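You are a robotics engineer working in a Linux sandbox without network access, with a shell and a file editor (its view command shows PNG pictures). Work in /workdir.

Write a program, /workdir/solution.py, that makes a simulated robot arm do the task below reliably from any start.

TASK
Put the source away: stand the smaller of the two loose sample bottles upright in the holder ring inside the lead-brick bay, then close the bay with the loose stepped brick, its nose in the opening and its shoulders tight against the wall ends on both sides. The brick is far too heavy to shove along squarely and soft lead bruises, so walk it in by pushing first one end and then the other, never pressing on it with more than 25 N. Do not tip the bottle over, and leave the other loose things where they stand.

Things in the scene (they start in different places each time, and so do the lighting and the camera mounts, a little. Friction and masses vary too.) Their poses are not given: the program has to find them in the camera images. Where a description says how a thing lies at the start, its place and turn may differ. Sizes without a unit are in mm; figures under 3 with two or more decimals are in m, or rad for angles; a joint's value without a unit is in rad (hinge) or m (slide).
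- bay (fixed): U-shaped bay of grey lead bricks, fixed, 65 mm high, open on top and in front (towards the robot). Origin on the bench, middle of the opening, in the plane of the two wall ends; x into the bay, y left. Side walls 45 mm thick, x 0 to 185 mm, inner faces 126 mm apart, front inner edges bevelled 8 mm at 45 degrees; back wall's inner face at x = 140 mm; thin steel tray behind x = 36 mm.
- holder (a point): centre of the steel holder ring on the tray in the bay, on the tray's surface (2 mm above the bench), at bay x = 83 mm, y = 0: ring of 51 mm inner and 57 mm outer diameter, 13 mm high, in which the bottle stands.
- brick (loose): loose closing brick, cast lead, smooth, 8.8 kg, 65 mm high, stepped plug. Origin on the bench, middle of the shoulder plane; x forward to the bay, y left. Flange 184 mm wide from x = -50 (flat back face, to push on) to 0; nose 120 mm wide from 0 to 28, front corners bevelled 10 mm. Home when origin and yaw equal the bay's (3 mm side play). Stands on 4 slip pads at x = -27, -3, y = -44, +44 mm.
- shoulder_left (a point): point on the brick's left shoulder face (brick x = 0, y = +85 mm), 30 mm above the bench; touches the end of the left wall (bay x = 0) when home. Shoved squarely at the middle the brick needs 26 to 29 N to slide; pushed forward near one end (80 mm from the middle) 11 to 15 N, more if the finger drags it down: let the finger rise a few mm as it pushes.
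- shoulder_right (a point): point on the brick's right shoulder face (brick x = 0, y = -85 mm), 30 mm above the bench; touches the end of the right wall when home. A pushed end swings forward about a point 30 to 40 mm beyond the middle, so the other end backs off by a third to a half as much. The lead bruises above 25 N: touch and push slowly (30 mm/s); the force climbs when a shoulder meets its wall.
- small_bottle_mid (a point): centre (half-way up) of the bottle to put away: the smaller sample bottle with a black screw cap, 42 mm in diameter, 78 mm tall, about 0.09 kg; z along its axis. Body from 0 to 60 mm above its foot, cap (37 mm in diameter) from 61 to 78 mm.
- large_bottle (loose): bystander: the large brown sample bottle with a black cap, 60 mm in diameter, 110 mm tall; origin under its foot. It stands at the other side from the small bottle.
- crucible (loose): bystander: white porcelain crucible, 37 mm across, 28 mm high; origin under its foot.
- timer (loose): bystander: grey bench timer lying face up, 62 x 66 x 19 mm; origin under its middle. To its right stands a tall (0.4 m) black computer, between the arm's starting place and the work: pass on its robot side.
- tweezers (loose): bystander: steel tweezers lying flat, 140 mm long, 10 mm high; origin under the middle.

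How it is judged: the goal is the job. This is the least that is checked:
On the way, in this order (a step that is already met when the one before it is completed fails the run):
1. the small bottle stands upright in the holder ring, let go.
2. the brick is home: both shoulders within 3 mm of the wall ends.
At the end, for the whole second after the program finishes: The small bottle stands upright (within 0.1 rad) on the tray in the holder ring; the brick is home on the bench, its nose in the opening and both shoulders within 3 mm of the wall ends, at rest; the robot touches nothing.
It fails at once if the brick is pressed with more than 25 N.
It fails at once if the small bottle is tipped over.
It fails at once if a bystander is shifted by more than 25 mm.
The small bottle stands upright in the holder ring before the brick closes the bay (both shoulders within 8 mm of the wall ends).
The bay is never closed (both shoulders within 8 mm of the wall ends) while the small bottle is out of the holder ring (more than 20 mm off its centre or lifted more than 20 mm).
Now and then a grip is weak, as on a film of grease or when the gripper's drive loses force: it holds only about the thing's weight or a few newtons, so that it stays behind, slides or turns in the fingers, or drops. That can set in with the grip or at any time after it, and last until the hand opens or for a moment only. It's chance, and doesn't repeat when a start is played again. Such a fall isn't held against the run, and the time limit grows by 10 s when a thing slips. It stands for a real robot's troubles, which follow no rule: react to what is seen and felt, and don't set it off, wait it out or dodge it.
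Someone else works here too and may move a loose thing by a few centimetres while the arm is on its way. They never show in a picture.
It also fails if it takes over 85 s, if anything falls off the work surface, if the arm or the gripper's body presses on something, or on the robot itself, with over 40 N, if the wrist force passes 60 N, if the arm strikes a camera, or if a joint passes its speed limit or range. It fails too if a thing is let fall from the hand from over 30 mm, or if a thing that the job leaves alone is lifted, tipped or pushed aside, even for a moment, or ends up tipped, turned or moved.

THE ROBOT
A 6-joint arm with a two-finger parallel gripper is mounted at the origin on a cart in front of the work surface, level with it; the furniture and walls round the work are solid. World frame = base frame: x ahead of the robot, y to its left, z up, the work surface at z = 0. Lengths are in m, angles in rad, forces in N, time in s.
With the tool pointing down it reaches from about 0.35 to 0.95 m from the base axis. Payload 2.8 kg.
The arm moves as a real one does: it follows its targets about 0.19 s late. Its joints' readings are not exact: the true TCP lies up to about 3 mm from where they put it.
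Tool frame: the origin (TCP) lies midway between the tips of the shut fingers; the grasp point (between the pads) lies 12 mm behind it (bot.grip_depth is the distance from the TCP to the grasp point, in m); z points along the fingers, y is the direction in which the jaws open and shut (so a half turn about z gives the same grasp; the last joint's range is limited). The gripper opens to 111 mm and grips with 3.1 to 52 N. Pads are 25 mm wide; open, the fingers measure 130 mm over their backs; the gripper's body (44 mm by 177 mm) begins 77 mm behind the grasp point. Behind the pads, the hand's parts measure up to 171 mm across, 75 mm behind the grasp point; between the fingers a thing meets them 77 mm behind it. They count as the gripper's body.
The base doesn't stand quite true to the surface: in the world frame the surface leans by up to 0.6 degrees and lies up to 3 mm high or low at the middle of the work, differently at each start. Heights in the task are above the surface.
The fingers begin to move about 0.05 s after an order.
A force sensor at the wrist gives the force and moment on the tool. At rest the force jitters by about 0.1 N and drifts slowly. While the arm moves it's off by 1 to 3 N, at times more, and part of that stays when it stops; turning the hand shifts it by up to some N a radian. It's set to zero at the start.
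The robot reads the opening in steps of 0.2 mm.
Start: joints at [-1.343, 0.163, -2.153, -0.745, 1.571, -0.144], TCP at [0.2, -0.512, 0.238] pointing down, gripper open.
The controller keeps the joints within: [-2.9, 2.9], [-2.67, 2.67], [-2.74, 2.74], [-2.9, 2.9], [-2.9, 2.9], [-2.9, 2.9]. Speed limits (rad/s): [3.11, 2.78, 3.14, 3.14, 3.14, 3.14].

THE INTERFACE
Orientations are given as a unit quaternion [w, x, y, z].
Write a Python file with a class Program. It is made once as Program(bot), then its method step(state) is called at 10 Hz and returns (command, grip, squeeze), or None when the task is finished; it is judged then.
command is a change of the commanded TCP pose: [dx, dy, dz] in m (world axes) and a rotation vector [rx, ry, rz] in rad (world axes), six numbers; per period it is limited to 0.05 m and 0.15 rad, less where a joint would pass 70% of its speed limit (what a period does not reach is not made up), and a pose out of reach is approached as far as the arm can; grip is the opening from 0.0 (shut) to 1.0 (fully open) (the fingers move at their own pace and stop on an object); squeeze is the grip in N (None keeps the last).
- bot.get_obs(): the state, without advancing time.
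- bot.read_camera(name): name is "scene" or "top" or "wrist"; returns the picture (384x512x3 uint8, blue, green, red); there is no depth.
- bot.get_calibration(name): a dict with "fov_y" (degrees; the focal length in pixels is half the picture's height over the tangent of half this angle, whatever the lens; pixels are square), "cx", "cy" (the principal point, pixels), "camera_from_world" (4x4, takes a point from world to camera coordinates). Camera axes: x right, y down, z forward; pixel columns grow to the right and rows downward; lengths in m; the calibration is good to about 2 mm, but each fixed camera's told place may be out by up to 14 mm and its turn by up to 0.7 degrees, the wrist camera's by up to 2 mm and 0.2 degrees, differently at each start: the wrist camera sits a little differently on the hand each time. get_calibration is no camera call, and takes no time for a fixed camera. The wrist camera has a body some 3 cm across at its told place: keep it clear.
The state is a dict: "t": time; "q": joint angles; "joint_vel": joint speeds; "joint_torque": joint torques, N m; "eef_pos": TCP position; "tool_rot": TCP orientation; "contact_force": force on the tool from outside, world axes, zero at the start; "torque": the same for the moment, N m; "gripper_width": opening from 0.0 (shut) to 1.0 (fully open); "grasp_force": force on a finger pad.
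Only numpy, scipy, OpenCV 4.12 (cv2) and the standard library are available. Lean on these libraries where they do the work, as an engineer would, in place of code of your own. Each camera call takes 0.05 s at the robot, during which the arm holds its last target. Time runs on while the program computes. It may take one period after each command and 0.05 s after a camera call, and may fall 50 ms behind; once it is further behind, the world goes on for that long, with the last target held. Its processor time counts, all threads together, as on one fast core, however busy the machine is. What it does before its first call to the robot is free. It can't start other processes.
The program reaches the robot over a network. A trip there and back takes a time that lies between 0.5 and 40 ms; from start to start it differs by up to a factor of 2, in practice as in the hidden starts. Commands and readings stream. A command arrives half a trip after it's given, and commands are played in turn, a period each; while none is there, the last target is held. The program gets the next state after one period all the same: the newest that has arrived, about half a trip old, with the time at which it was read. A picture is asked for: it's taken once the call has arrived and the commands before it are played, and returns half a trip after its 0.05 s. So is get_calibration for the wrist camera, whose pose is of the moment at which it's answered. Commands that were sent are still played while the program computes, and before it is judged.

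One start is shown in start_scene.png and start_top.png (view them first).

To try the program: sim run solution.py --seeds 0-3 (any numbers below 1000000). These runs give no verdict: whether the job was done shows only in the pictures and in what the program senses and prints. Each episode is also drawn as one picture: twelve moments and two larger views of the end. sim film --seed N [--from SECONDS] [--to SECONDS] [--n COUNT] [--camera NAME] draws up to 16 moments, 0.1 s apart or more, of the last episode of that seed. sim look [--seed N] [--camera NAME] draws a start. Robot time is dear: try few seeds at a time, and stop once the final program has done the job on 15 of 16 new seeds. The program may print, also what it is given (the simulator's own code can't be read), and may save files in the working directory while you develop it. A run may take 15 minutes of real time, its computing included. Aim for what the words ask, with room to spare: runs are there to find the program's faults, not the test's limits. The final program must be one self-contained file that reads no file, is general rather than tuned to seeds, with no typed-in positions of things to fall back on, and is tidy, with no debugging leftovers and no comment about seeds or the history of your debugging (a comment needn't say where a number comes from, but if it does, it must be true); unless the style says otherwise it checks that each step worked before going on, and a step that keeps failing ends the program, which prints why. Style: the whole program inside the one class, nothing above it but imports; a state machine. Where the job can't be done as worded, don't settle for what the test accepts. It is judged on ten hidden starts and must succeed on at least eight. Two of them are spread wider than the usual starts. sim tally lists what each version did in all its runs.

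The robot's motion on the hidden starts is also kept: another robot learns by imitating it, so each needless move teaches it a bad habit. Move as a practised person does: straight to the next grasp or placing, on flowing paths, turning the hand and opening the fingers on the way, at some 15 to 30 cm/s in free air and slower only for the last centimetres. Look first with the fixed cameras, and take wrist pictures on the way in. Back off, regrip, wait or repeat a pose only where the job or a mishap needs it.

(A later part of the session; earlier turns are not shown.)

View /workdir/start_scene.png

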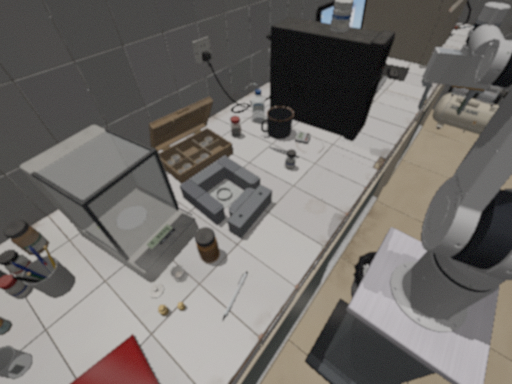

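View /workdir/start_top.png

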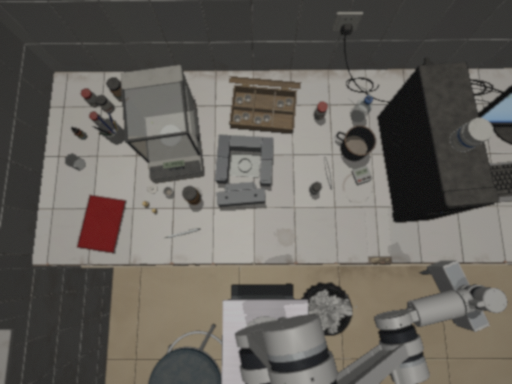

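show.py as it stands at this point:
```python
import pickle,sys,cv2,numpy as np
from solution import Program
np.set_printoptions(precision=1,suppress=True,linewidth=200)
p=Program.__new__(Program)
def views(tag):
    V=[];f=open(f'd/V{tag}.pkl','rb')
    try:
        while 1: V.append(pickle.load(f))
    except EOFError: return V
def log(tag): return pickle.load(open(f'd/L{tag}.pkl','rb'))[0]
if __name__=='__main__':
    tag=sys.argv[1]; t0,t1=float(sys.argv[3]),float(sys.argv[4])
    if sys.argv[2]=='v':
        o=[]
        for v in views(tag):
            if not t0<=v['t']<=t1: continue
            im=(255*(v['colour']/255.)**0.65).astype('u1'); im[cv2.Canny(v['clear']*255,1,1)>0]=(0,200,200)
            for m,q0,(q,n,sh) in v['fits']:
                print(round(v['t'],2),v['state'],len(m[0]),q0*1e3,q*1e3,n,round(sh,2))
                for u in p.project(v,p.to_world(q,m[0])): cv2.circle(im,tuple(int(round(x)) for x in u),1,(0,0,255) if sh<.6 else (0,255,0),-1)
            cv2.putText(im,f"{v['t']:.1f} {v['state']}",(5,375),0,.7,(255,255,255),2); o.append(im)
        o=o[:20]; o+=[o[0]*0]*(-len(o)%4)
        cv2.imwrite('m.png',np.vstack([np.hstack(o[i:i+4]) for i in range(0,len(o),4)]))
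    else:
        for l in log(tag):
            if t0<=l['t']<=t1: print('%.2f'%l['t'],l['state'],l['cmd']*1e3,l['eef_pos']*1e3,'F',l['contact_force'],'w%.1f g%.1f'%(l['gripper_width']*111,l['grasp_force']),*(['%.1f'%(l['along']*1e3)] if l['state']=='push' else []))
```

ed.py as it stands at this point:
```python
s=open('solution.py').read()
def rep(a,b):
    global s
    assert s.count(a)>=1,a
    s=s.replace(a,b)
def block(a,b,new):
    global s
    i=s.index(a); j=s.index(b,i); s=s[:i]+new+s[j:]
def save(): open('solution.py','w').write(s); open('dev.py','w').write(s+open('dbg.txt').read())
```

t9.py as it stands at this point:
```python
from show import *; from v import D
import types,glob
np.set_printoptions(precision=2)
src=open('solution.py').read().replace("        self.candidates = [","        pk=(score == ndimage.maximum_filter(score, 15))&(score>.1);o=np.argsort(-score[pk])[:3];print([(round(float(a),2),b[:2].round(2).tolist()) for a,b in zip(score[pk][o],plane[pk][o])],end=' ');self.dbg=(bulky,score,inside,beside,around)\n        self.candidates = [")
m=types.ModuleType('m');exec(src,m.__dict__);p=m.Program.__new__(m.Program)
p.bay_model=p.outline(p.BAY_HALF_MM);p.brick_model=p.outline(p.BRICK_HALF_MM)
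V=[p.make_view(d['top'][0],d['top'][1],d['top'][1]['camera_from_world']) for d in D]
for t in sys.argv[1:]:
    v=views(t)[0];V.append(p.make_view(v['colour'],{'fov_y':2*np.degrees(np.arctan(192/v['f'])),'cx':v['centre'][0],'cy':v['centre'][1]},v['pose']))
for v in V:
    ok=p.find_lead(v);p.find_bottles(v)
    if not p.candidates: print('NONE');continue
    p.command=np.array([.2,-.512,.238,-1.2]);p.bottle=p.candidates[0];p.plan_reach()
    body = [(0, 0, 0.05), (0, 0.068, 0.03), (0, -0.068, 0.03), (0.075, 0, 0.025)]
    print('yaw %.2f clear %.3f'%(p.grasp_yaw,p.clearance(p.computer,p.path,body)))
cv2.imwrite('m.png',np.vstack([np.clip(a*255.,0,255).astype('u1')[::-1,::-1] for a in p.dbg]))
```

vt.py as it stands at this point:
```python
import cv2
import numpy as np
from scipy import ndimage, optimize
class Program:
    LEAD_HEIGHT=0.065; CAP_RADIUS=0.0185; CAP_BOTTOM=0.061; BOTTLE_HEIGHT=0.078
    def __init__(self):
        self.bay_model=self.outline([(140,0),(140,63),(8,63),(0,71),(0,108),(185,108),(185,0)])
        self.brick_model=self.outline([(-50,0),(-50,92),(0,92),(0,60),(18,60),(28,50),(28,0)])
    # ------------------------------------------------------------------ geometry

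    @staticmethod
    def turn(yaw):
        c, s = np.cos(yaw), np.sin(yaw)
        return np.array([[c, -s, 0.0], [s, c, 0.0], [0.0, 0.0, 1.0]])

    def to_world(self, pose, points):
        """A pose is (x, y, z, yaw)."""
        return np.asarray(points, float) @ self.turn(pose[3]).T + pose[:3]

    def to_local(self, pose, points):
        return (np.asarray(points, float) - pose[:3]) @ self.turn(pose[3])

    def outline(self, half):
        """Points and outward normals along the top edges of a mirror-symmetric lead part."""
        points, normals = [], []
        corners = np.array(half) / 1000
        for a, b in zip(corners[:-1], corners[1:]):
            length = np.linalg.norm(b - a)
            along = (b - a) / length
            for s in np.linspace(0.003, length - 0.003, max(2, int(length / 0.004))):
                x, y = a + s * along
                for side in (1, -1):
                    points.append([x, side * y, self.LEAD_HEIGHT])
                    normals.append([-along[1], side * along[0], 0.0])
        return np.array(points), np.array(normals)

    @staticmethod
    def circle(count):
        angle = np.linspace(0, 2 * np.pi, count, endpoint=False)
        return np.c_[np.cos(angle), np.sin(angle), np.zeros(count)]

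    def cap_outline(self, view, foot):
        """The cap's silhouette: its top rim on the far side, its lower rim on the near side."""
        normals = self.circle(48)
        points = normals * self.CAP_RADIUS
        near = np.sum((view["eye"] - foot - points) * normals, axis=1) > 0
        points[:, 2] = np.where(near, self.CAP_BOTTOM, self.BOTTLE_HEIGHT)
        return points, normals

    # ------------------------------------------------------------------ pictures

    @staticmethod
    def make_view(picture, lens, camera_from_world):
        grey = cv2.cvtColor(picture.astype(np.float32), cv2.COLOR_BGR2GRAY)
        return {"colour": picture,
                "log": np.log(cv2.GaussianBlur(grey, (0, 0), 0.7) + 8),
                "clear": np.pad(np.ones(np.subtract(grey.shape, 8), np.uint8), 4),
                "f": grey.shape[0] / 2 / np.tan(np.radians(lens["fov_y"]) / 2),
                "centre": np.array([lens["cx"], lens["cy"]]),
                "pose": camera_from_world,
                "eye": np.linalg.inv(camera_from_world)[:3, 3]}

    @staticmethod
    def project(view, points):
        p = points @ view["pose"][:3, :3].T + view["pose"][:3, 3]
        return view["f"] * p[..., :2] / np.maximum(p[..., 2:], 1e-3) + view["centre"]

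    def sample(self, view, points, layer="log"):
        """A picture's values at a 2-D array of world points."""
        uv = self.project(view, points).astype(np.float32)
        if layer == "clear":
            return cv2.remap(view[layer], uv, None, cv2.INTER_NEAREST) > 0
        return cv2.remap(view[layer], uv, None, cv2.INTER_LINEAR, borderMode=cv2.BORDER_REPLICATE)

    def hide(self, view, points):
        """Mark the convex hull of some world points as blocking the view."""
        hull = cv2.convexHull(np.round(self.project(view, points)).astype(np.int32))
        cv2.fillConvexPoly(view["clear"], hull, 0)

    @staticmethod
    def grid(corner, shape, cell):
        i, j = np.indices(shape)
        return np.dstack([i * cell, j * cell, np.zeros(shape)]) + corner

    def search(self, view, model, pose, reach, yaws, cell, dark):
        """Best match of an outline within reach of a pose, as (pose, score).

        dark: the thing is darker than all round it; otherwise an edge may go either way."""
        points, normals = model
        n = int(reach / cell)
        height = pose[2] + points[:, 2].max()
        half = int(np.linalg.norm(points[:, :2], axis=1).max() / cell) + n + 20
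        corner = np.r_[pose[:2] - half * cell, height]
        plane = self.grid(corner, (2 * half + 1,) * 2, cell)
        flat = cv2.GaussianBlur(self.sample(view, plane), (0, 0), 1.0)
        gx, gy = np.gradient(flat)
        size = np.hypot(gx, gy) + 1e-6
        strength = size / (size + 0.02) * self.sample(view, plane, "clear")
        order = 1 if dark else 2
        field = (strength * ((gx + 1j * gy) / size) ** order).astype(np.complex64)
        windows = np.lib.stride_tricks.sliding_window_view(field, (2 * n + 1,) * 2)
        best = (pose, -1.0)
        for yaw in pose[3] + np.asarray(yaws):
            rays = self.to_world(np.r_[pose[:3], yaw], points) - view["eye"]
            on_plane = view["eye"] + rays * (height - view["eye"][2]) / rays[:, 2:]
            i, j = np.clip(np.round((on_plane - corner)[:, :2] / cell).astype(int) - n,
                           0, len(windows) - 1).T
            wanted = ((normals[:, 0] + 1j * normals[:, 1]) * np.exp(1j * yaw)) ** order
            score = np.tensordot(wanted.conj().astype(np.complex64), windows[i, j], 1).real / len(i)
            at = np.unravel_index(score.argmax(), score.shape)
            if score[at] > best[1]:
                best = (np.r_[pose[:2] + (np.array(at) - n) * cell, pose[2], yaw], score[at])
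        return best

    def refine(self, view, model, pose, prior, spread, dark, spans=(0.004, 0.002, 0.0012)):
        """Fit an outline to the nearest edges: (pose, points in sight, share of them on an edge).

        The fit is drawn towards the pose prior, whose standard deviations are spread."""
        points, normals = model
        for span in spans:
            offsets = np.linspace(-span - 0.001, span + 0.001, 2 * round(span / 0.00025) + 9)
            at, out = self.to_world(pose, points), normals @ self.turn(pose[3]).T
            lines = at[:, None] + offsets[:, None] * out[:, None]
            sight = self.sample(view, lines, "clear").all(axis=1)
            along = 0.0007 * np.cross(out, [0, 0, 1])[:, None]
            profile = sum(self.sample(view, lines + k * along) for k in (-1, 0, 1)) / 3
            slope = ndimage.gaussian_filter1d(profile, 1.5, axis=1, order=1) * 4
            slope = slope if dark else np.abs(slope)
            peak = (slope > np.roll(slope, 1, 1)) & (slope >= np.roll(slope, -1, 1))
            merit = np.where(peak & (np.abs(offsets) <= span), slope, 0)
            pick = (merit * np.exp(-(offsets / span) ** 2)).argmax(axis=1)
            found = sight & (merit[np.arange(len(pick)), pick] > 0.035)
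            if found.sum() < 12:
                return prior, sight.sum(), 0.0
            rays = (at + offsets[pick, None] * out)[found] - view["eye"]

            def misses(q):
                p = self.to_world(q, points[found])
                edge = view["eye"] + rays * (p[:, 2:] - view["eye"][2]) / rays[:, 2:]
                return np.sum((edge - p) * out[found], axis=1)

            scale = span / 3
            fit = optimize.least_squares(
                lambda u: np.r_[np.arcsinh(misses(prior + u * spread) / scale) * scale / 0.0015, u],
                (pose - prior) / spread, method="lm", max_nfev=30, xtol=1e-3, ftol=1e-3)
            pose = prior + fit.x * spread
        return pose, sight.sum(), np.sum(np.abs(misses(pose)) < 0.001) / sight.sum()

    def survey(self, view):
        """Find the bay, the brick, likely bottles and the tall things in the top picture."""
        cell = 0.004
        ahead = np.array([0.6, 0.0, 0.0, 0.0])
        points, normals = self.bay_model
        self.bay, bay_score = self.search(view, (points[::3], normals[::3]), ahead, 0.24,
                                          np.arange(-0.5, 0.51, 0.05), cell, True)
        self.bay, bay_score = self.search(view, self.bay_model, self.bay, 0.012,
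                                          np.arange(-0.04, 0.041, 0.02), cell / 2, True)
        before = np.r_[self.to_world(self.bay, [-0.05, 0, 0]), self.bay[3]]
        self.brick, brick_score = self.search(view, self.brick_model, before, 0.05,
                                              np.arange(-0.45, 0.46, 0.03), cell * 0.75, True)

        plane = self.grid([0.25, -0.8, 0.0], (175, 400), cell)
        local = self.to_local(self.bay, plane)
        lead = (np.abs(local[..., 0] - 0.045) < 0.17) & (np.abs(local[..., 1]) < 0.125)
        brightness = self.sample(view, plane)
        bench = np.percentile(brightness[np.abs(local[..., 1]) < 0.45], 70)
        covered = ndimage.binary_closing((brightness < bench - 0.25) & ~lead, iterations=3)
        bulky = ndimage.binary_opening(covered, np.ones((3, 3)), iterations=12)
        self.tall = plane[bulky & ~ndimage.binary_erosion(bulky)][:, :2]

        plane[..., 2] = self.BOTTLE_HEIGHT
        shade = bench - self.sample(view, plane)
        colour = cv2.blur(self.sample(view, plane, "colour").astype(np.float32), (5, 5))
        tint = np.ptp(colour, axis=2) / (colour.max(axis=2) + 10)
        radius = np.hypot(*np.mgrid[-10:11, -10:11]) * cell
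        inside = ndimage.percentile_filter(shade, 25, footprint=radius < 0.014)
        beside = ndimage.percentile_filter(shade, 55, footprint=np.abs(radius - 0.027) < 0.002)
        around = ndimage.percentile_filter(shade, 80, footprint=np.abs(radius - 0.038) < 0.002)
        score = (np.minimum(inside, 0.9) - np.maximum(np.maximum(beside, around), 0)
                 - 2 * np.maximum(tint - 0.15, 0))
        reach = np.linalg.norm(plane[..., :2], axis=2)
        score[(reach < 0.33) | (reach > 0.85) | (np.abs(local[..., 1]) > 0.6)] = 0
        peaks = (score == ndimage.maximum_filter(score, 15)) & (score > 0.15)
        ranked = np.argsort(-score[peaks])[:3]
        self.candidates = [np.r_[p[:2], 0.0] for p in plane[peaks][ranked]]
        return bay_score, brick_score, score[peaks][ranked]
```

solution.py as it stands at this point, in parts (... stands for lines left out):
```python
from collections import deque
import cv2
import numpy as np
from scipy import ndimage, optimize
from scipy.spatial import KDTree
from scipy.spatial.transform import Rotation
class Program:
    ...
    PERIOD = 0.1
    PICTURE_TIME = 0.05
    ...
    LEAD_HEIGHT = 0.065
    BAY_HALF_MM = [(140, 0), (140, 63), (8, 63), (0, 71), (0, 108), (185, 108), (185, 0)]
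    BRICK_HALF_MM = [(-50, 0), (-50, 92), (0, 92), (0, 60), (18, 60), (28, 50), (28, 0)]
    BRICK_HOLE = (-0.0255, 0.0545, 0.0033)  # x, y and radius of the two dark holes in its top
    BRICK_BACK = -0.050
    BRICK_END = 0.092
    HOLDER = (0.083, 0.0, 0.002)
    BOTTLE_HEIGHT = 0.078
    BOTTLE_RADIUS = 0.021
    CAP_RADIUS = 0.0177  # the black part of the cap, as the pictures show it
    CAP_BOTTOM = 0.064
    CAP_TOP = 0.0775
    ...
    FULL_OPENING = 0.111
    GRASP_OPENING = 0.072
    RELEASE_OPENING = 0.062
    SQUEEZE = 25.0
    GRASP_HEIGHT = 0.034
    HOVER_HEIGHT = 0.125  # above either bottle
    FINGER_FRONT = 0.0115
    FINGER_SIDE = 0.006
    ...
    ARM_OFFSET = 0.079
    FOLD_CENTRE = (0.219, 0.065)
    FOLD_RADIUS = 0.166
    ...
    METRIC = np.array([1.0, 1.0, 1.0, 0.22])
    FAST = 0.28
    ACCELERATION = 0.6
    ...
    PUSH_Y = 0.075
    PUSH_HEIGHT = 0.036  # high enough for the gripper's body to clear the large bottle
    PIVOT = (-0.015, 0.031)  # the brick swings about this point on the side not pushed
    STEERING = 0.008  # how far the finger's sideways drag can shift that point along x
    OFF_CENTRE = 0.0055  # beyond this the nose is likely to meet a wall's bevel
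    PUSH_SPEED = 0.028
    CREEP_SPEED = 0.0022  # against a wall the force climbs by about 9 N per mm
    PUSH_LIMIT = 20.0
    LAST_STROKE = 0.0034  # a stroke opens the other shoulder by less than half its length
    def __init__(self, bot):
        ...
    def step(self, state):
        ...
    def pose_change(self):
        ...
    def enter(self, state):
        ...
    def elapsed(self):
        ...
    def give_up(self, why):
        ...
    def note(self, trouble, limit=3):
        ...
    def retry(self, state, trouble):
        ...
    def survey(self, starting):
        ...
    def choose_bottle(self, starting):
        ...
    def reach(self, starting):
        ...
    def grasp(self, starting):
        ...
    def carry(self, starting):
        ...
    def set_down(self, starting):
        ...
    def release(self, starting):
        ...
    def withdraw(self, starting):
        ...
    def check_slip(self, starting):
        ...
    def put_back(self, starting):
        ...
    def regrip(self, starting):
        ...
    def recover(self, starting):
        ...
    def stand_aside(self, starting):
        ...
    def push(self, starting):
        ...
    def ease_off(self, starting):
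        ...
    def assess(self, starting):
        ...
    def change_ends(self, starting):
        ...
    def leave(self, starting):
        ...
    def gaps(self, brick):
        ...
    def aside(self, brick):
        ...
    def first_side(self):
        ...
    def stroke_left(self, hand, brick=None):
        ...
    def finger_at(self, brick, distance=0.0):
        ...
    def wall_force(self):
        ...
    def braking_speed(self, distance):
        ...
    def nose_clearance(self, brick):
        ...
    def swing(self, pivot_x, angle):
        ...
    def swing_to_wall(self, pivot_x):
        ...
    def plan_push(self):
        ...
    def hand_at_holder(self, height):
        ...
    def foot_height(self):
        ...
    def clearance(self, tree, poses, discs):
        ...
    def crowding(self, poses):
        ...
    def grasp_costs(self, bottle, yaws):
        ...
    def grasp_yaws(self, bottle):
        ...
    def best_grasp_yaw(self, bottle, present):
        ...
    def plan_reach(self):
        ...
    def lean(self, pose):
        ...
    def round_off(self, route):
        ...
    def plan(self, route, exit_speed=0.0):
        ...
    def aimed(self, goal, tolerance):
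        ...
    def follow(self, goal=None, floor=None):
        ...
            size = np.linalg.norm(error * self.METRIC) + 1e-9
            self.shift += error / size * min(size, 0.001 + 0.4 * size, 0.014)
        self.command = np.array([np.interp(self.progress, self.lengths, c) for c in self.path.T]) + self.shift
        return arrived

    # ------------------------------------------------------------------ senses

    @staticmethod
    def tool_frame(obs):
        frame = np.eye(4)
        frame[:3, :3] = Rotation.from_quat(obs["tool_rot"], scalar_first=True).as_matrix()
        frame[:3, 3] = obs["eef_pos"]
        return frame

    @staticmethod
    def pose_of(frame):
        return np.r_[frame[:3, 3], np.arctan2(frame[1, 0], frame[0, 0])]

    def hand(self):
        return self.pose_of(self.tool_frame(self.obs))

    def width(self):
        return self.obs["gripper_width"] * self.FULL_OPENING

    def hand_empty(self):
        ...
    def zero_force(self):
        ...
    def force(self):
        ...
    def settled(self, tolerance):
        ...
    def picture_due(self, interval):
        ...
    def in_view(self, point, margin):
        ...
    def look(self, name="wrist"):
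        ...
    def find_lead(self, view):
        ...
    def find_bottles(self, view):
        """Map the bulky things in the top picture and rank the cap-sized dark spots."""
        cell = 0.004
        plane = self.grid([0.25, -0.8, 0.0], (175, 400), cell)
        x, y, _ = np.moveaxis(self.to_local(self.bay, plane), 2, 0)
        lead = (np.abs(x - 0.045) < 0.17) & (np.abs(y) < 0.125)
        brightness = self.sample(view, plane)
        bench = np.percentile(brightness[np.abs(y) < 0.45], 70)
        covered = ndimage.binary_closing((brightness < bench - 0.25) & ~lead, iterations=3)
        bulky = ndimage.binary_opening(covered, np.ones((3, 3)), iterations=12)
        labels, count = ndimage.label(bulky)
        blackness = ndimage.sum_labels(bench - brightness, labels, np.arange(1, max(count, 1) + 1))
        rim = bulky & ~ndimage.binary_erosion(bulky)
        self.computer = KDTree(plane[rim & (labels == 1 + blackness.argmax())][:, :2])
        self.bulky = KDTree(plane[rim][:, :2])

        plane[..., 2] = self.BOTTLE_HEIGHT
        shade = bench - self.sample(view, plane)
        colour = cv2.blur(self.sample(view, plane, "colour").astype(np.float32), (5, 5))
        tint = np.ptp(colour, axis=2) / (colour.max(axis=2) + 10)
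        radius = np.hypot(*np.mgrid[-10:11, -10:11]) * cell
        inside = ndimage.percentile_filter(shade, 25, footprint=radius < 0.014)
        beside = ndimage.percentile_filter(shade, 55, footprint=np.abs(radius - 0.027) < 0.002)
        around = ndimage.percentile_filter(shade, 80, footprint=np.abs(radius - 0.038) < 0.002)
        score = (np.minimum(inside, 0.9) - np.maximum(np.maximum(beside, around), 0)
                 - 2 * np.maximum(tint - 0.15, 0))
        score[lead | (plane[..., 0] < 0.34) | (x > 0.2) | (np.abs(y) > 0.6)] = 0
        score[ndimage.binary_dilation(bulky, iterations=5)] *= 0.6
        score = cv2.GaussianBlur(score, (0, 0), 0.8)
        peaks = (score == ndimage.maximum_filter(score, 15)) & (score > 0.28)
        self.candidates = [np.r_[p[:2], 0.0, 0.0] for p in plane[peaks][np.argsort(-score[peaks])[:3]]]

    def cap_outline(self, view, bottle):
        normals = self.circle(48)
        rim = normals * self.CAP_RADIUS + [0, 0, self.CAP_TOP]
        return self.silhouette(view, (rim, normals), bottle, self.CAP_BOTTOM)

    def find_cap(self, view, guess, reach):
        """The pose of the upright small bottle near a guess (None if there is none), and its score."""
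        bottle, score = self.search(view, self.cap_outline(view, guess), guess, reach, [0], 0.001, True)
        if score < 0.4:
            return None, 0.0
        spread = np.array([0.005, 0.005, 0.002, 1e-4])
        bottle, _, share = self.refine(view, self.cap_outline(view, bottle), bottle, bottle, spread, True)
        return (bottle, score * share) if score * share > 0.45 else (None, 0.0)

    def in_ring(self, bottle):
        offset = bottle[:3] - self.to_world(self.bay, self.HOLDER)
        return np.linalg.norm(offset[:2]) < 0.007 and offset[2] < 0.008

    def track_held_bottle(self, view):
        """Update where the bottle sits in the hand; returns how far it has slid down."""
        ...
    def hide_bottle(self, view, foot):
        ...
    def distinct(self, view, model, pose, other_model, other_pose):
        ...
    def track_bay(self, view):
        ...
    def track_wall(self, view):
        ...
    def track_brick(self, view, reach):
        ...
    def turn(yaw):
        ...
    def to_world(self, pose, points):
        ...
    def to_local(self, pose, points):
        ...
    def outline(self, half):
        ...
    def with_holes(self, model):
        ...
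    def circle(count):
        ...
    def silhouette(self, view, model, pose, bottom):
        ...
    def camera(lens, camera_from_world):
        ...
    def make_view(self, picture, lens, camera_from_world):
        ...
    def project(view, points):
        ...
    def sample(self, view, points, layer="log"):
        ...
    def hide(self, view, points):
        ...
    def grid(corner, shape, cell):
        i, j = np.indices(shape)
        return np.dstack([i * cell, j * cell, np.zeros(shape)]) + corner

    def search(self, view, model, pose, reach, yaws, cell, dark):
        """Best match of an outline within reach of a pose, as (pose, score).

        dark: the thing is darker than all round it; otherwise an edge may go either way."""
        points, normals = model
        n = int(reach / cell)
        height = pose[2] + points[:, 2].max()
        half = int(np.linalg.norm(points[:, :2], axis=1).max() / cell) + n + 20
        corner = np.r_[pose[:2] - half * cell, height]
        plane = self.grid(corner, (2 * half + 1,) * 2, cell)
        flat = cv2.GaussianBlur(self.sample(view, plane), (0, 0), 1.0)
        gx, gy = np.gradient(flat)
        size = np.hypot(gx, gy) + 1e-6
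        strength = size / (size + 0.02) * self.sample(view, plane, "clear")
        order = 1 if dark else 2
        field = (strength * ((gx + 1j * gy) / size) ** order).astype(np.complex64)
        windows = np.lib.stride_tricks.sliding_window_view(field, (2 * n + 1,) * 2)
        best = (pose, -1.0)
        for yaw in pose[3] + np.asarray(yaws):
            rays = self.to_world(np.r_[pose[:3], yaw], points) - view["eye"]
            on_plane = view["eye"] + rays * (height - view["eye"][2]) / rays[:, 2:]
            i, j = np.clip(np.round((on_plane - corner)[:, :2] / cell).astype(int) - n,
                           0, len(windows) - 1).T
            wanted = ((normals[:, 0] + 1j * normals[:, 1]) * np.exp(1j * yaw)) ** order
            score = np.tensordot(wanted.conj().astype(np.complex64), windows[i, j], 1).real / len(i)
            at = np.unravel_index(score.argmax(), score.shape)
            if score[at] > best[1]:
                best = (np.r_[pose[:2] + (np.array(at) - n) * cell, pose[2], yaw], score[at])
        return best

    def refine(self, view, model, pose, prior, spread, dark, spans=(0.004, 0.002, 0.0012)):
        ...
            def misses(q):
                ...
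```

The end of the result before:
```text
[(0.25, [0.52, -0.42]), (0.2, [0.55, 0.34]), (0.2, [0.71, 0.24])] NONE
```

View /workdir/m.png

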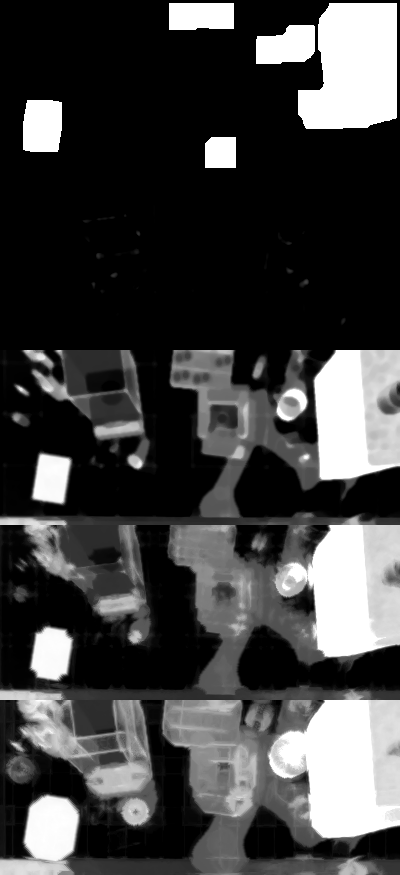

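```bash
cd /workdir; (cat dev.py; cat <<'E'

Dbg = Program
class Program(Dbg):
    def step(s,st):
        r=super().step(st)
        if s.state is not None and s.state.__name__=='grasp': s.enter(None); return super().step(st)
        return r
E
) > short.py; sim run short.py --seeds 107 | tee o.txt; T=$(grep tag o.txt | awk '{print $2}'); python3 show.py $T v 1 9
```

View /workdir/m.png

```text
seed 107: ran (4.85 s, 0.1 s of it while the program computed)
  peaks (forces smoothed over 0.04 s; joint_speed as a share of its limit): {'wrist_N': 1.04, 'joint_speed': 0.18}
  printed:
    tag 3596
    (0.09, reach) (3.52, grasp) (3.52, None)
seed 107 drawn, picture: /workdir/pics/film_57_107.png
1 run
1.57 reach 48 [ 515. -270.    0.    0.] [ 514.1 -270.1   -0.6    0. ] 48 0.69
2.04 reach 48 [ 525.1 -265.1   -0.6    0. ] [ 526.3 -262.8   -0.4    0. ] 32 0.72
2.52 reach 48 [ 533.1 -260.1   -0.6    0. ] [ 533.6 -261.1   -0.9    0. ] 43 0.63
```

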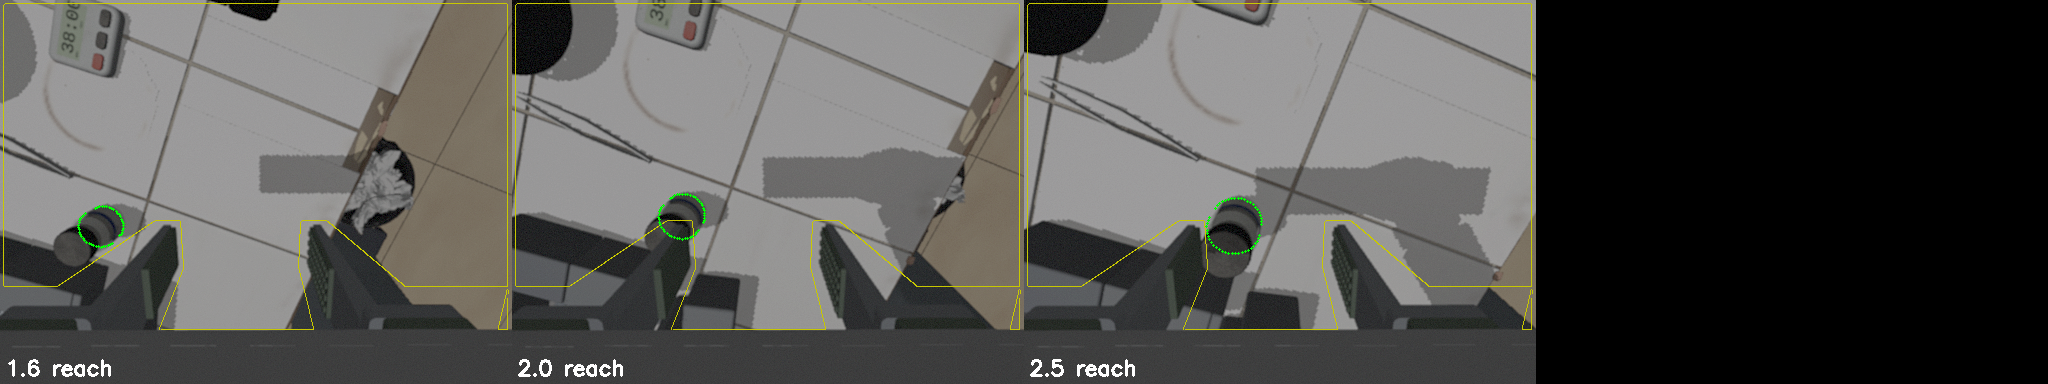

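```bash
cd /workdir; cp solution.py sol_v1.py; python3 - <<'E'
from ed import *
rep('''        dark: the thing is darker than all round it; otherwise an edge may go either way."""
        points, normals = model
''','''        dark, for all points or for each: it is darker inside the edge; otherwise that may go either way."""
        points, normals = model
        order = np.where(dark, 1, 2) * np.ones(len(points), int)
''')
rep('''        order = 1 if dark else 2
        field = (strength * ((gx + 1j * gy) / size) ** order).astype(np.complex64)
        windows = np.lib.stride_tricks.sliding_window_view(field, (2 * n + 1,) * 2)
''','''        direction = (gx + 1j * gy) / size
        fields = np.array([strength * direction, strength * direction ** 2], np.complex64)
        windows = np.lib.stride_tricks.sliding_window_view(fields, (2 * n + 1,) * 2, axis=(1, 2))
''')
rep("0, len(windows) - 1).T","0, windows.shape[1] - 1).T")
rep("windows[i, j], 1).real / len(i)","windows[order - 1, i, j], 1).real / len(i)")
rep("        half = int(np.linalg.norm(points[:, :2], axis=1).max() / cell) + n + 20\n","        half = int((np.linalg.norm(points[:, :2], axis=1).max() + 0.6 * np.ptp(points[:, 2])) / cell) + n + 8\n")
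block("    def find_cap(","    def in_ring",'''    def bottle_outline(self, view, bottle):
        """The edges of the whole upright bottle, and which of them are sure to be darker inside."""
        rim, normals = self.cap_outline(view, bottle)
        near = rim[:, 2] < self.CAP_TOP
        towards = self.to_local(bottle, view["eye"]) * [1, 1, 0]
        across = np.cross(towards, [0, 0, 1]) / np.linalg.norm(towards)
        sides = np.repeat([across, -across], 5, axis=0)
        heights = np.tile(np.linspace(0.008, 0.048, 5), 2)[:, None]
        parts = [(rim[near], normals[near], True),
                 (rim[~near], normals[~near], False),
                 (normals[near] * (self.CAP_RADIUS - 0.001) + [0, 0, self.CAP_TOP], -normals[near], True),
                 (normals[near] * self.BOTTLE_RADIUS + [0, 0, 0.003], normals[near], False),
                 (sides * self.BOTTLE_RADIUS + heights * [0, 0, 1], sides, False)]
        if not near.any():
            parts = [(rim, normals, True)]
        model = np.vstack([part[0] for part in parts]), np.vstack([part[1] for part in parts])
        return model, np.concatenate([np.full(len(points), dark) for points, _, dark in parts])

    def find_cap(self, view, guess, reach):
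        """The pose of the upright small bottle near a guess (None if there is none), and its score."""
        bottle = guess
        for within in (reach, 0.005):
            model, dark = self.bottle_outline(view, bottle)
            bottle, score = self.search(view, model, bottle, within, [0], 0.001, dark)
        spread = np.array([0.005, 0.005, 0.002, 1e-4])
        bottle, _, share = self.refine(view, self.cap_outline(view, bottle), bottle, bottle, spread, True, (0.002, 0.0012))
        self.last=(score,share,bottle)
        return (bottle, score * share) if score * share > 0.45 else (None, 0.0)

''')
save()
E
cat > t10.py <<'E'
from show import *
import glob,time
np.set_printoptions(precision=1)
def full(v): 
    w=p.make_view(v['colour'],{'fov_y':2*np.degrees(np.arctan(192/v['f'])),'cx':v['centre'][0],'cy':v['centre'][1]},v['pose']); w['clear']=v['clear'];return w
rng=np.random.default_rng(0)
for f in sorted(glob.glob('d/V*.pkl')):
    tag=f[3:-4]
    if tag in('1','48667','2900'): continue
    out=[]
    for v in views(tag):
        F=[x for x in v['fits'] if len(x[0][0])==48]
        if not F or v['state'] not in('reach','withdraw','regrip','recover'): continue
        q,_,sh=F[0][2]; g=q+np.r_[rng.uniform(-.025,.025,2),0,0]
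        t=time.time();p.find_cap(full(v),g,.06);t=time.time()-t; s,h,b=p.last
        out.append('%s %.2f/%.2f d%.0f%s'%(v['state'][:3],s,h,1e3*np.linalg.norm((b-q)[:2]),'' if sh>.8 else '?'))
    print(tag,' | '.join(out),round(t,3))
E
python3 t10.py
```

```text
1539 rea 0.50/0.63 d4? | rea 0.61/0.68 d0? | rea 0.79/1.00 d0 | rea 0.79/1.00 d1 | rea 0.83/1.00 d1 | wit 0.09/0.00 d105 0.018
1803 rea 0.82/1.00 d1 | rea 0.81/1.00 d0 | rea 0.82/1.00 d0 | wit 0.12/0.00 d37 0.021
30 rea 0.76/0.98 d0 | rea 0.69/1.00 d0 | rea 0.74/1.00 d0 | wit 0.17/0.00 d40 0.025
3017 rea 0.75/0.94 d0 | rea 0.81/1.00 d0 | rea 0.79/0.98 d0 | rea 0.84/1.00 d0 | rea 0.81/1.00 d0 | rec 0.40/0.52 d33? | rea 0.31/0.29 d40? | rea 0.38/0.35 d32? | rea 0.36/0.29 d27? | rea 0.38/0.31 d27? | rea 0.39/0.31 d27? | rea 0.29/0.44 d12? | rea 0.35/0.58 d1? | rea 0.29/0.33 d10? | rea 0.19/0.00 d89? | rea 0.29/0.31 d10? | rea 0.29/0.31 d10? | rea 0.37/0.38 d27? | rea 0.39/0.30 d25? | rea 0.38/0.33 d25? | rea 0.36/0.00 d23? 0.034
3046  0.034
3406 rea 0.82/1.00 d0 | rea 0.82/1.00 d0 | rea 0.83/1.00 d0 | rea 0.82/1.00 d0 | wit 0.22/0.00 d39 0.018
3502 rea 0.84/1.00 d0 | rea 0.72/1.00 d0 | rea 0.77/1.00 d0 | wit 0.24/0.00 d84 0.021
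3556 rea 0.78/0.90 d0 | rea 0.75/1.00 d0 | rea 0.75/1.00 d0 | rea 0.76/1.00 d0 | rea 0.77/1.00 d0 | rea 0.77/1.00 d0 | reg 0.77/1.00 d0 | wit 0.22/0.25 d90 0.023
3596 rea 0.81/0.58 d34? | rea 0.49/1.00 d22? | rea 0.74/0.78 d20? 0.022
3642 rea 0.68/0.48 d4 | rea 0.56/0.62 d0? | rea 0.68/0.96 d0 | wit 0.15/0.00 d86 0.018
4226 rea 0.80/1.00 d0 | rea 0.77/1.00 d0 | rea 0.78/1.00 d0 | wit 0.13/0.00 d30 0.019
445 rea 0.86/1.00 d0 | rea 0.82/1.00 d0 | rea 0.78/0.96 d0 | wit 0.32/0.00 d24 0.02
5070 rea 0.64/1.00 d0 | rea 0.72/1.00 d0 | rec 0.66/0.98 d0 | rea 0.67/0.98 d0 | rea 0.73/1.00 d0 | rea 0.75/1.00 d0 | wit 0.18/0.00 d46 0.019
7035 rea 0.71/1.00 d1 | rea 0.72/1.00 d0 | rea 0.75/1.00 d0 | wit 0.10/0.00 d34 0.029
7384 rea 0.72/0.60 d3? | rea 0.58/0.73 d2? | rea 0.71/1.00 d0 | reg 0.72/1.00 d0 | wit 0.14/0.00 d39 0.018
8881 rea 0.80/1.00 d0 | rea 0.76/1.00 d0 | rea 0.74/0.98 d0 | wit 0.05/0.00 d82 0.024
```

```bash
cd /workdir; python3 - <<'E'
from ed import *
block("        bottle, _, share = self.refine(view, self.cap_outline(view, bottle), bottle, bottle, spread, True, (0.002","    def in_ring",'''        cap = self.cap_outline(view, bottle)
        refined, _, share = self.refine(view, cap, bottle, bottle, spread, True, (0.002, 0.0012))
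        score += 0.25 * share
        if score < 0.65:
            return None, 0.0
        return (refined if share > 0.7 else bottle), score

''')
block("        covered = ndimage","        plane[..., 2] = self.BOTTLE_HEIGHT",'''        bulky, black = (self.large_areas((brightness < bench - darker) & ~lead) for darker in (0.25, 0.75))
        self.bulky, self.computer = (KDTree(plane[area & ~ndimage.binary_erosion(area)][:, :2])
                                     for area in (bulky, black))

''')
rep('''    def cap_outline(''','''    @staticmethod
    def large_areas(mask):
        return ndimage.binary_opening(ndimage.binary_closing(mask, iterations=2), np.ones((3, 3)), iterations=12)

    def cap_outline(''')
block("        score = (np.minimum(inside, 0.9)","        score[lead",'''        ground = np.maximum(np.maximum(beside, around), 0)  # more than a shadow's worth means another thing
        score = np.minimum(inside - ground, 0.9) - np.maximum(ground - 0.5, 0) - 2 * np.maximum(tint - 0.15, 0)
''')
rep("        score[ndimage.binary_dilation(bulky, iterations=5)] *= 0.6\n","")
rep("(score > 0.28)","(score > 0.15)")
save()
E
python3 t9.py $(ls d/V*.pkl | sed 's/d\/V//;s/.pkl//' | grep -v -x -e 1 -e 48667 -e 2900)
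sed -i "s/s,h,b=p.last/b,s=r;h=0/; s/p.find_cap(full(v),g,.06)/w=full(v);w['clear']=w['clear']|(v['state']=='withdraw');r=p.find_cap(w,g,.06)/; s/out.append(.*/out.append('%s %.2f %s'%(v['state'][:3],s,'-' if b is None else 'd%.1f'%(1e3*np.linalg.norm((b-q)[:2]))))/" t10.py; python3 t10.py
```

```text
[(0.58, [0.57, -0.3]), (0.25, [0.56, 0.36]), (0.21, [0.73, 0.26])] yaw -0.23 clear 0.062
[(0.66, [0.46, -0.22]), (0.47, [0.69, -0.33]), (0.18, [0.71, 0.24])] yaw -0.05 clear 0.094
[(0.57, [0.51, 0.22]), (0.33, [0.67, -0.32]), (0.27, [0.53, 0.36])] yaw 0.01 clear 0.094
[(0.44, [0.57, -0.34]), (0.24, [0.73, 0.26]), (0.21, [0.51, 0.44])] yaw -0.14 clear 0.047
[(0.66, [0.52, 0.27]), (0.6, [0.67, -0.32]), (0.28, [0.53, 0.38])] yaw -0.43 clear 0.103
[(0.65, [0.53, -0.19]), (0.51, [0.69, -0.32]), (0.2, [0.71, 0.25])] yaw -1.52 clear 0.070
[(0.46, [0.54, -0.29]), (0.24, [0.68, -0.36]), (0.23, [0.53, 0.34])] yaw -0.10 clear 0.046
[(0.69, [0.43, -0.43]), (0.51, [0.7, -0.32]), (0.25, [0.55, 0.35])] yaw 1.30 clear 0.038
[(0.71, [0.42, 0.16]), (0.28, [0.55, 0.37]), (0.11, [0.5, 0.44])] yaw -0.03 clear 0.088
[(0.6, [0.57, -0.23]), (0.33, [0.55, 0.33]), (0.27, [0.69, -0.33])] yaw 0.01 clear 0.052
[(0.5, [0.52, 0.22]), (0.34, [0.68, -0.32]), (0.16, [0.72, 0.26])] yaw -0.11 clear 0.110
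[(0.66, [0.46, 0.21]), (0.42, [0.68, -0.32]), (0.23, [0.71, 0.26])] yaw -0.09 clear 0.093
[(0.51, [0.5, 0.33]), (0.32, [0.51, 0.25]), (0.23, [0.45, 0.28])] yaw -0.07 clear 0.090
[(0.6, [0.52, 0.28]), (0.32, [0.71, -0.3]), (0.22, [0.52, 0.35])] yaw 0.10 clear 0.115
[(0.49, [0.55, 0.36]), (0.26, [0.51, 0.24]), (0.18, [0.69, -0.34])] yaw -0.73 clear inf
[(0.48, [0.47, 0.32]), (0.2, [0.55, 0.34]), (0.19, [0.71, 0.26])] yaw -0.19 clear 0.106
[(0.59, [0.44, 0.31]), (0.46, [0.67, -0.36]), (0.24, [0.54, 0.34])] yaw -0.04 clear 0.115
[(0.48, [0.49, 0.34]), (0.31, [0.55, 0.24]), (0.2, [0.7, 0.26])] yaw -0.04 clear 0.086
[(0.63, [0.6, 0.17]), (0.39, [0.68, -0.33]), (0.25, [0.53, 0.33])] yaw 0.02 clear 0.112
[(0.49, [0.51, 0.22]), (0.43, [0.7, -0.3]), (0.2, [0.72, 0.27])] yaw -0.12 clear 0.117
[(0.51, [0.5, 0.33]), (0.32, [0.51, 0.25]), (0.23, [0.45, 0.28])] yaw -0.07 clear 0.090
[(0.66, [0.47, 0.21]), (0.43, [0.68, -0.32]), (0.23, [0.71, 0.26])] yaw -0.09 clear 0.092
[(0.6, [0.52, 0.28]), (0.33, [0.71, -0.3]), (0.22, [0.52, 0.35])] yaw 0.10 clear 0.115
[(0.48, [0.49, 0.34]), (0.31, [0.55, 0.24]), (0.2, [0.7, 0.26])] yaw -0.04 clear 0.086
[(0.49, [0.52, -0.43]), (0.2, [0.55, 0.34]), (0.2, [0.71, 0.24])] yaw 1.39 clear 0.026
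[(0.69, [0.43, -0.43]), (0.52, [0.7, -0.32]), (0.25, [0.55, 0.35])] yaw 1.30 clear 0.038
[(0.71, [0.42, 0.16]), (0.28, [0.55, 0.37]), (0.11, [0.5, 0.44])] yaw -0.03 clear 0.088
[(0.63, [0.6, 0.17]), (0.39, [0.68, -0.33]), (0.25, [0.53, 0.33])] yaw 0.02 clear 0.112
[(0.56, [0.53, -0.24]), (0.45, [0.69, -0.34]), (0.24, [0.53, 0.33])] yaw -1.21 clear 0.065
[(0.48, [0.47, 0.32]), (0.2, [0.55, 0.34]), (0.18, [0.71, 0.26])] yaw -0.19 clear 0.106
[(0.59, [0.44, 0.31]), (0.46, [0.67, -0.36]), (0.24, [0.54, 0.34])] yaw -0.04 clear 0.115
[(0.46, [0.54, -0.29]), (0.24, [0.68, -0.36]), (0.23, [0.53, 0.34])] yaw -0.10 clear 0.046
[(0.49, [0.55, 0.36]), (0.26, [0.51, 0.24]), (0.18, [0.69, -0.34])] yaw -0.73 clear inf
[(0.5, [0.52, 0.22]), (0.34, [0.68, -0.32]), (0.16, [0.72, 0.26])] yaw -0.11 clear 0.110
[(0.49, [0.51, 0.22]), (0.44, [0.7, -0.3]), (0.2, [0.72, 0.27])] yaw -0.12 clear 0.117
[(0.6, [0.57, -0.23]), (0.33, [0.55, 0.33]), (0.27, [0.69, -0.33])] yaw 0.01 clear 0.052
1539 rea 0.66 d3.6 | rea 0.78 d0.2 | rea 1.04 d0.5 | rea 1.04 d0.5 | rea 1.08 d0.7 | wit 1.04 d0.0 0.021
1803 rea 1.07 d0.5 | rea 1.06 d0.2 | rea 1.07 d0.0 | wit 1.08 d0.0 0.022
30 rea 1.00 d0.5 | rea 0.94 d0.2 | rea 0.99 d0.1 | wit 0.99 d0.1 0.022
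3017 rea 0.98 d0.2 | rea 1.06 d0.1 | rea 1.03 d0.1 | rea 1.09 d0.0 | rea 1.06 d0.0 | rec 0.00 - | rea 0.00 - | rea 0.00 - | rea 0.00 - | rea 0.00 - | rea 0.00 - | rea 0.00 - | rea 0.00 - | rea 0.00 - | rea 0.00 - | rea 0.00 - | rea 0.00 - | rea 0.00 - | rea 0.00 - | rea 0.00 - | rea 0.00 - 0.022
3046  0.022
3406 rea 1.07 d0.3 | rea 1.07 d0.2 | rea 1.08 d0.2 | rea 1.07 d0.1 | wit 1.06 d0.1 0.022
3502 rea 1.09 d0.3 | rea 0.97 d0.2 | rea 1.02 d0.1 | wit 1.01 d0.0 0.021
3556 rea 1.00 d0.1 | rea 1.00 d0.2 | rea 1.00 d0.0 | rea 1.01 d0.0 | rea 1.02 d0.0 | rea 1.02 d0.0 | reg 1.02 d0.3 | wit 0.99 d0.2 0.021
3596 rea 0.96 d34.2 | rea 0.74 d22.5 | rea 0.93 d20.0 0.021
3642 rea 0.80 d4.6 | rea 0.71 d1.1 | rea 0.92 d0.4 | wit 1.05 d0.1 0.021
4226 rea 1.05 d0.3 | rea 1.02 d0.1 | rea 1.03 d0.1 | wit 1.00 d0.3 0.02
445 rea 1.11 d0.0 | rea 1.07 d0.0 | rea 1.02 d0.1 | wit 1.09 d0.1 0.021
5070 rea 0.89 d0.1 | rea 0.97 d0.1 | rec 0.91 d0.1 | rea 0.91 d0.0 | rea 0.98 d0.0 | rea 1.00 d0.0 | wit 0.98 d0.2 0.022
7035 rea 0.96 d0.6 | rea 0.97 d0.1 | rea 1.00 d0.0 | wit 1.01 d0.1 0.022
7384 rea 0.87 d3.5 | rea 0.77 d1.6 | rea 0.96 d0.3 | reg 0.97 d0.3 | wit 1.01 d0.1 0.025
8881 rea 1.05 d0.0 | rea 1.01 d0.0 | rea 0.99 d0.1 | wit 1.07 d0.5 0.021
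```

```bash
cd /workdir; python3 - <<'E'
from ed import *
rep("        score = np.minimum(inside - ground, 0.9) - np.maximum(ground - 0.5, 0) - 2 * np.maximum(tint - 0.15, 0)\n","        score = np.minimum(inside, 1.0) - ground - np.maximum(ground - 0.5, 0) - 2 * np.maximum(tint - 0.15, 0)\n")
save()
E
python3 t9.py 3046 3596 | cut -c1-50; awk 'length>120' solution.py; sim run dev.py --seeds 106,107; sim film --seed 106 --from 1 --to 8 --n 12 --camera scene
```

```text
[(0.58, [0.57, -0.3]), (0.25, [0.56, 0.36]), (0.21
[(0.66, [0.46, -0.22]), (0.31, [0.68, -0.36]), (0.
[(0.57, [0.51, 0.22]), (0.27, [0.53, 0.36]), (0.19
[(0.44, [0.57, -0.34]), (0.24, [0.73, 0.26]), (0.2
[(0.66, [0.52, 0.27]), (0.28, [0.7, -0.3]), (0.28,
[(0.65, [0.53, -0.19]), (0.2, [0.71, 0.25])] yaw -
[(0.46, [0.54, -0.29]), (0.24, [0.68, -0.36]), (0.
[(0.69, [0.43, -0.43]), (0.25, [0.55, 0.35]), (0.2
[(0.71, [0.42, 0.16]), (0.28, [0.55, 0.37]), (0.11
[(0.6, [0.57, -0.23]), (0.33, [0.55, 0.33]), (0.18
[(0.5, [0.52, 0.22]), (0.16, [0.72, 0.26]), (0.14,
[(0.66, [0.46, 0.21]), (0.23, [0.71, 0.26]), (0.15
[(0.51, [0.5, 0.33]), (0.32, [0.51, 0.25]), (0.23,
[(0.6, [0.52, 0.28]), (0.22, [0.52, 0.35]), (0.2, 
[(0.49, [0.55, 0.36]), (0.26, [0.51, 0.24]), (0.18
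[(0.48, [0.47, 0.32]), (0.2, [0.55, 0.34]), (0.19,
[(0.59, [0.44, 0.31]), (0.24, [0.54, 0.34]), (0.22
[(0.48, [0.49, 0.34]), (0.31, [0.55, 0.24]), (0.2,
[(0.63, [0.6, 0.17]), (0.29, [0.68, -0.34]), (0.25
[(0.49, [0.51, 0.22]), (0.2, [0.69, -0.33]), (0.2,
[(0.49, [0.52, -0.43]), (0.2, [0.55, 0.34]), (0.2,
[(0.56, [0.53, -0.24]), (0.24, [0.53, 0.33]), (0.1
seed 106: ran (35.8 s, 0.21 s of it while the program computed)
  peaks (forces smoothed over 0.04 s; joint_speed as a share of its limit): {'wrist_N': 17.26, 'joint_speed': 0.36}
  printed:
    tag 3046
    Brick home after 7 pushes, the last of 2.8 mm.
    (0.07, reach) (4.45, grasp) (4.85, carry) (8.12, set_down) (9.12, release) (9.42, withdraw, [0.8, -0.7, 1.0]) (11.52, push, [17.3, 37.3], -4.6) (13.88, change_ends, [32.4, 2.5], -3.3, F14.1, , n11.5) (17.05, change_ends, [1.9, 19.9], -0.9, F10.6, , n3.7) (19.72, change_ends, [10.4, 2.2], -1.5, F13.0, , n3.1) (23.48, change_ends, [-0.1, 9.0], -0.6, F17.0, B, n0.8) (27.15, change_ends, [4.1, -0.2], -1.1, F16.0, B, n3.3) (30.32, change_ends, [0.0, 2.1], -0.3, F17.3, B, n2.4) (34.08, leave, [0.9, -0.3], -1.0, F18.2, B, n2.2) (34.48, None)
seed 107: ran (40.08 s, 0.26 s of it while the program computed)
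  peaks (forces smoothed over 0.04 s; joint_speed as a share of its limit): {'wrist_N': 19.76, 'joint_speed': 0.29}
  printed:
    tag 3596
    Brick home after 8 pushes, the last of 3.0 mm.
    (0.09, reach) (3.33, grasp) (3.73, carry) (6.49, set_down) (7.49, release) (7.79, withdraw, [0.2, -0.4, 0.6]) (9.93, push, [48.2, 15.7], -9.6) (12.11, change_ends, [28.1, 26.2], -7.2, F10.3, , n9.0) (14.89, change_ends, [37.8, 2.2], -5.3, F13.1, , n14.9) (18.38, change_ends, [2.4, 22.6], -2.5, F11.1, , n3.6) (23.95, change_ends, [10.9, 2.4], -2.0, F13.6, , n3.5) (27.82, change_ends, [-0.3, 9.9], -0.6, F16.7, B, n0.7) (31.3, change_ends, [4.1, -0.2], -1.2, F16.6, B, n3.4) (34.78, change_ends, [-0.2, 2.8], -0.5, F16.2, B, n2.0) (38.36, leave, [0.1, -0.1], -0.9, F16.2, B, n2.2) (38.76, None)
seed 106 drawn, picture: /workdir/pics/film_59_106.png
seed 107 drawn, picture: /workdir/pics/film_59_107.png
2 run
picture: /workdir/pics/part_2_106.png
```

```bash
cd /workdir && grep -n "seed\|print" solution.py; wc -l solution.py; sim run solution.py --seeds 200-207
```

```text
122:        print("Giving up:", why)
131:        print(f"{self.obs['t']:.1f} s: {trouble}")
414:                print(f"Brick home after {self.pushes} pushes, the last of {1000 * stroke:.1f} mm.")
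757:        inside = ndimage.percentile_filter(shade, 25, footprint=radius < 0.014)
758:        beside = ndimage.percentile_filter(shade, 55, footprint=np.abs(radius - 0.027) < 0.002)
759:        around = ndimage.percentile_filter(shade, 80, footprint=np.abs(radius - 0.038) < 0.002)
1022 solution.py
seed 200: ran (39.31 s, 0.32 s of it while the program computed)
  peaks (forces smoothed over 0.04 s; joint_speed as a share of its limit): {'wrist_N': 17.22, 'joint_speed': 0.28}
  printed:
    4.3 s: the bottle is slipping
    Brick home after 7 pushes, the last of 2.7 mm.
seed 201: ran (36.23 s, 0.35 s of it while the program computed)
  peaks (forces smoothed over 0.04 s; joint_speed as a share of its limit): {'wrist_N': 20.04, 'joint_speed': 0.23}
  printed:
    Brick home after 7 pushes, the last of 3.1 mm.
seed 202: ran (37.43 s, 0.38 s of it while the program computed)
  peaks (forces smoothed over 0.04 s; joint_speed as a share of its limit): {'wrist_N': 16.86, 'joint_speed': 0.36}
  printed:
    Brick home after 7 pushes, the last of 3.1 mm.
seed 203: ran (40.28 s, 0.3 s of it while the program computed)
  peaks (forces smoothed over 0.04 s; joint_speed as a share of its limit): {'wrist_N': 17.54, 'joint_speed': 0.25}; upsets: ['small_bottle was moved 23 mm at 3.5 s']
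  printed:
    Brick home after 8 pushes, the last of 2.7 mm.
seed 204: ran (43.23 s, 0.33 s of it while the program computed)
  peaks (forces smoothed over 0.04 s; joint_speed as a share of its limit): {'wrist_N': 16.74, 'joint_speed': 0.26}
  printed:
    5.9 s: the bottle is slipping
    Brick home after 8 pushes, the last of 1.7 mm.
seed 205: ran (36.39 s, 0.23 s of it while the program computed)
  peaks (forces smoothed over 0.04 s; joint_speed as a share of its limit): {'wrist_N': 18.29, 'joint_speed': 0.26}; upsets: ['small_bottle was moved 21 mm at 3.0 s']
  printed:
    Brick home after 7 pushes, the last of 2.8 mm.
seed 206: stopped at 7.44 s: the arm or the gripper's body pressed on something with over 40 N (gripper body/arm wrist3 on balance_c5) (7.44 s, 0.16 s of it while the program computed)
  peaks (forces smoothed over 0.04 s; joint_speed as a share of its limit): {'wrist_N': 55.39, 'joint_speed': 0.44}; upsets: ['small_bottle was moved 22 mm at 3.5 s']
seed 207: ran (44.71 s, 0.26 s of it while the program computed)
  peaks (forces smoothed over 0.04 s; joint_speed as a share of its limit): {'wrist_N': 38.42, 'joint_speed': 0.23}; upsets: ['small_bottle was moved 16 mm at 3.1 s']
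  printed:
    Giving up: the brick will not go home
seed 200 drawn, picture: /workdir/pics/film_67_200.png
seed 201 drawn, picture: /workdir/pics/film_67_201.png
seed 202 drawn, picture: /workdir/pics/film_67_202.png
seed 203 drawn, picture: /workdir/pics/film_67_203.png
seed 204 drawn, picture: /workdir/pics/film_67_204.png
seed 205 drawn, picture: /workdir/pics/film_67_205.png
seed 206 drawn, picture: /workdir/pics/film_67_206.png
seed 207 drawn, picture: /workdir/pics/film_67_207.png
8 run
```

View /workdir/pics/film_67_206.png

View /workdir/pics/film_67_207.png

```bash
cd /workdir && sed -n 1,520p solution.py
```

```bash
cd /workdir && sed -n 520,1022p solution.py; cat dbg.txt show.py ed.py
```

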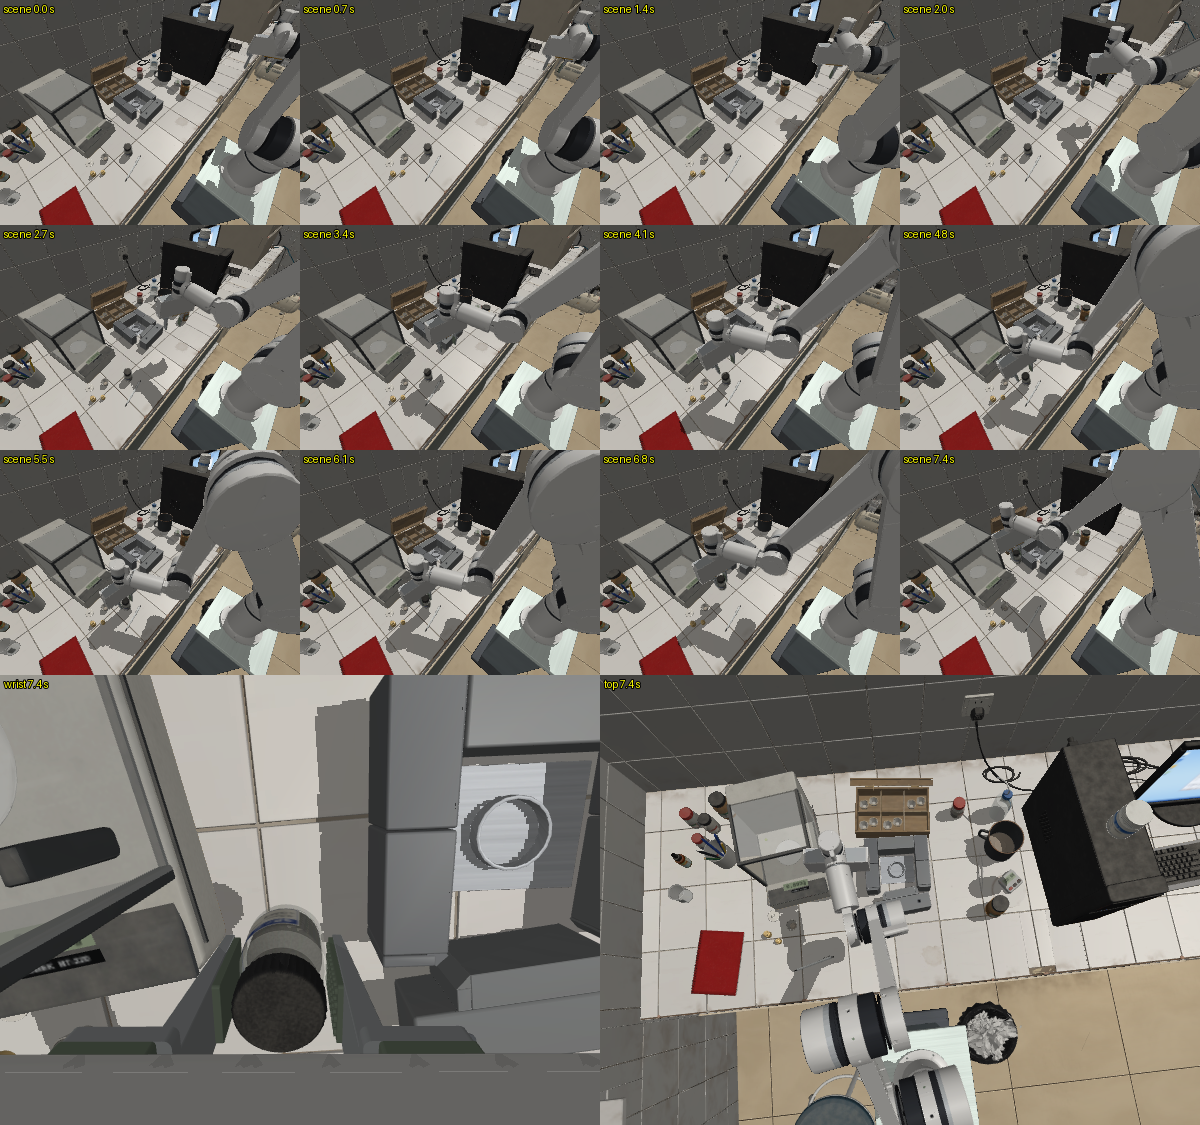

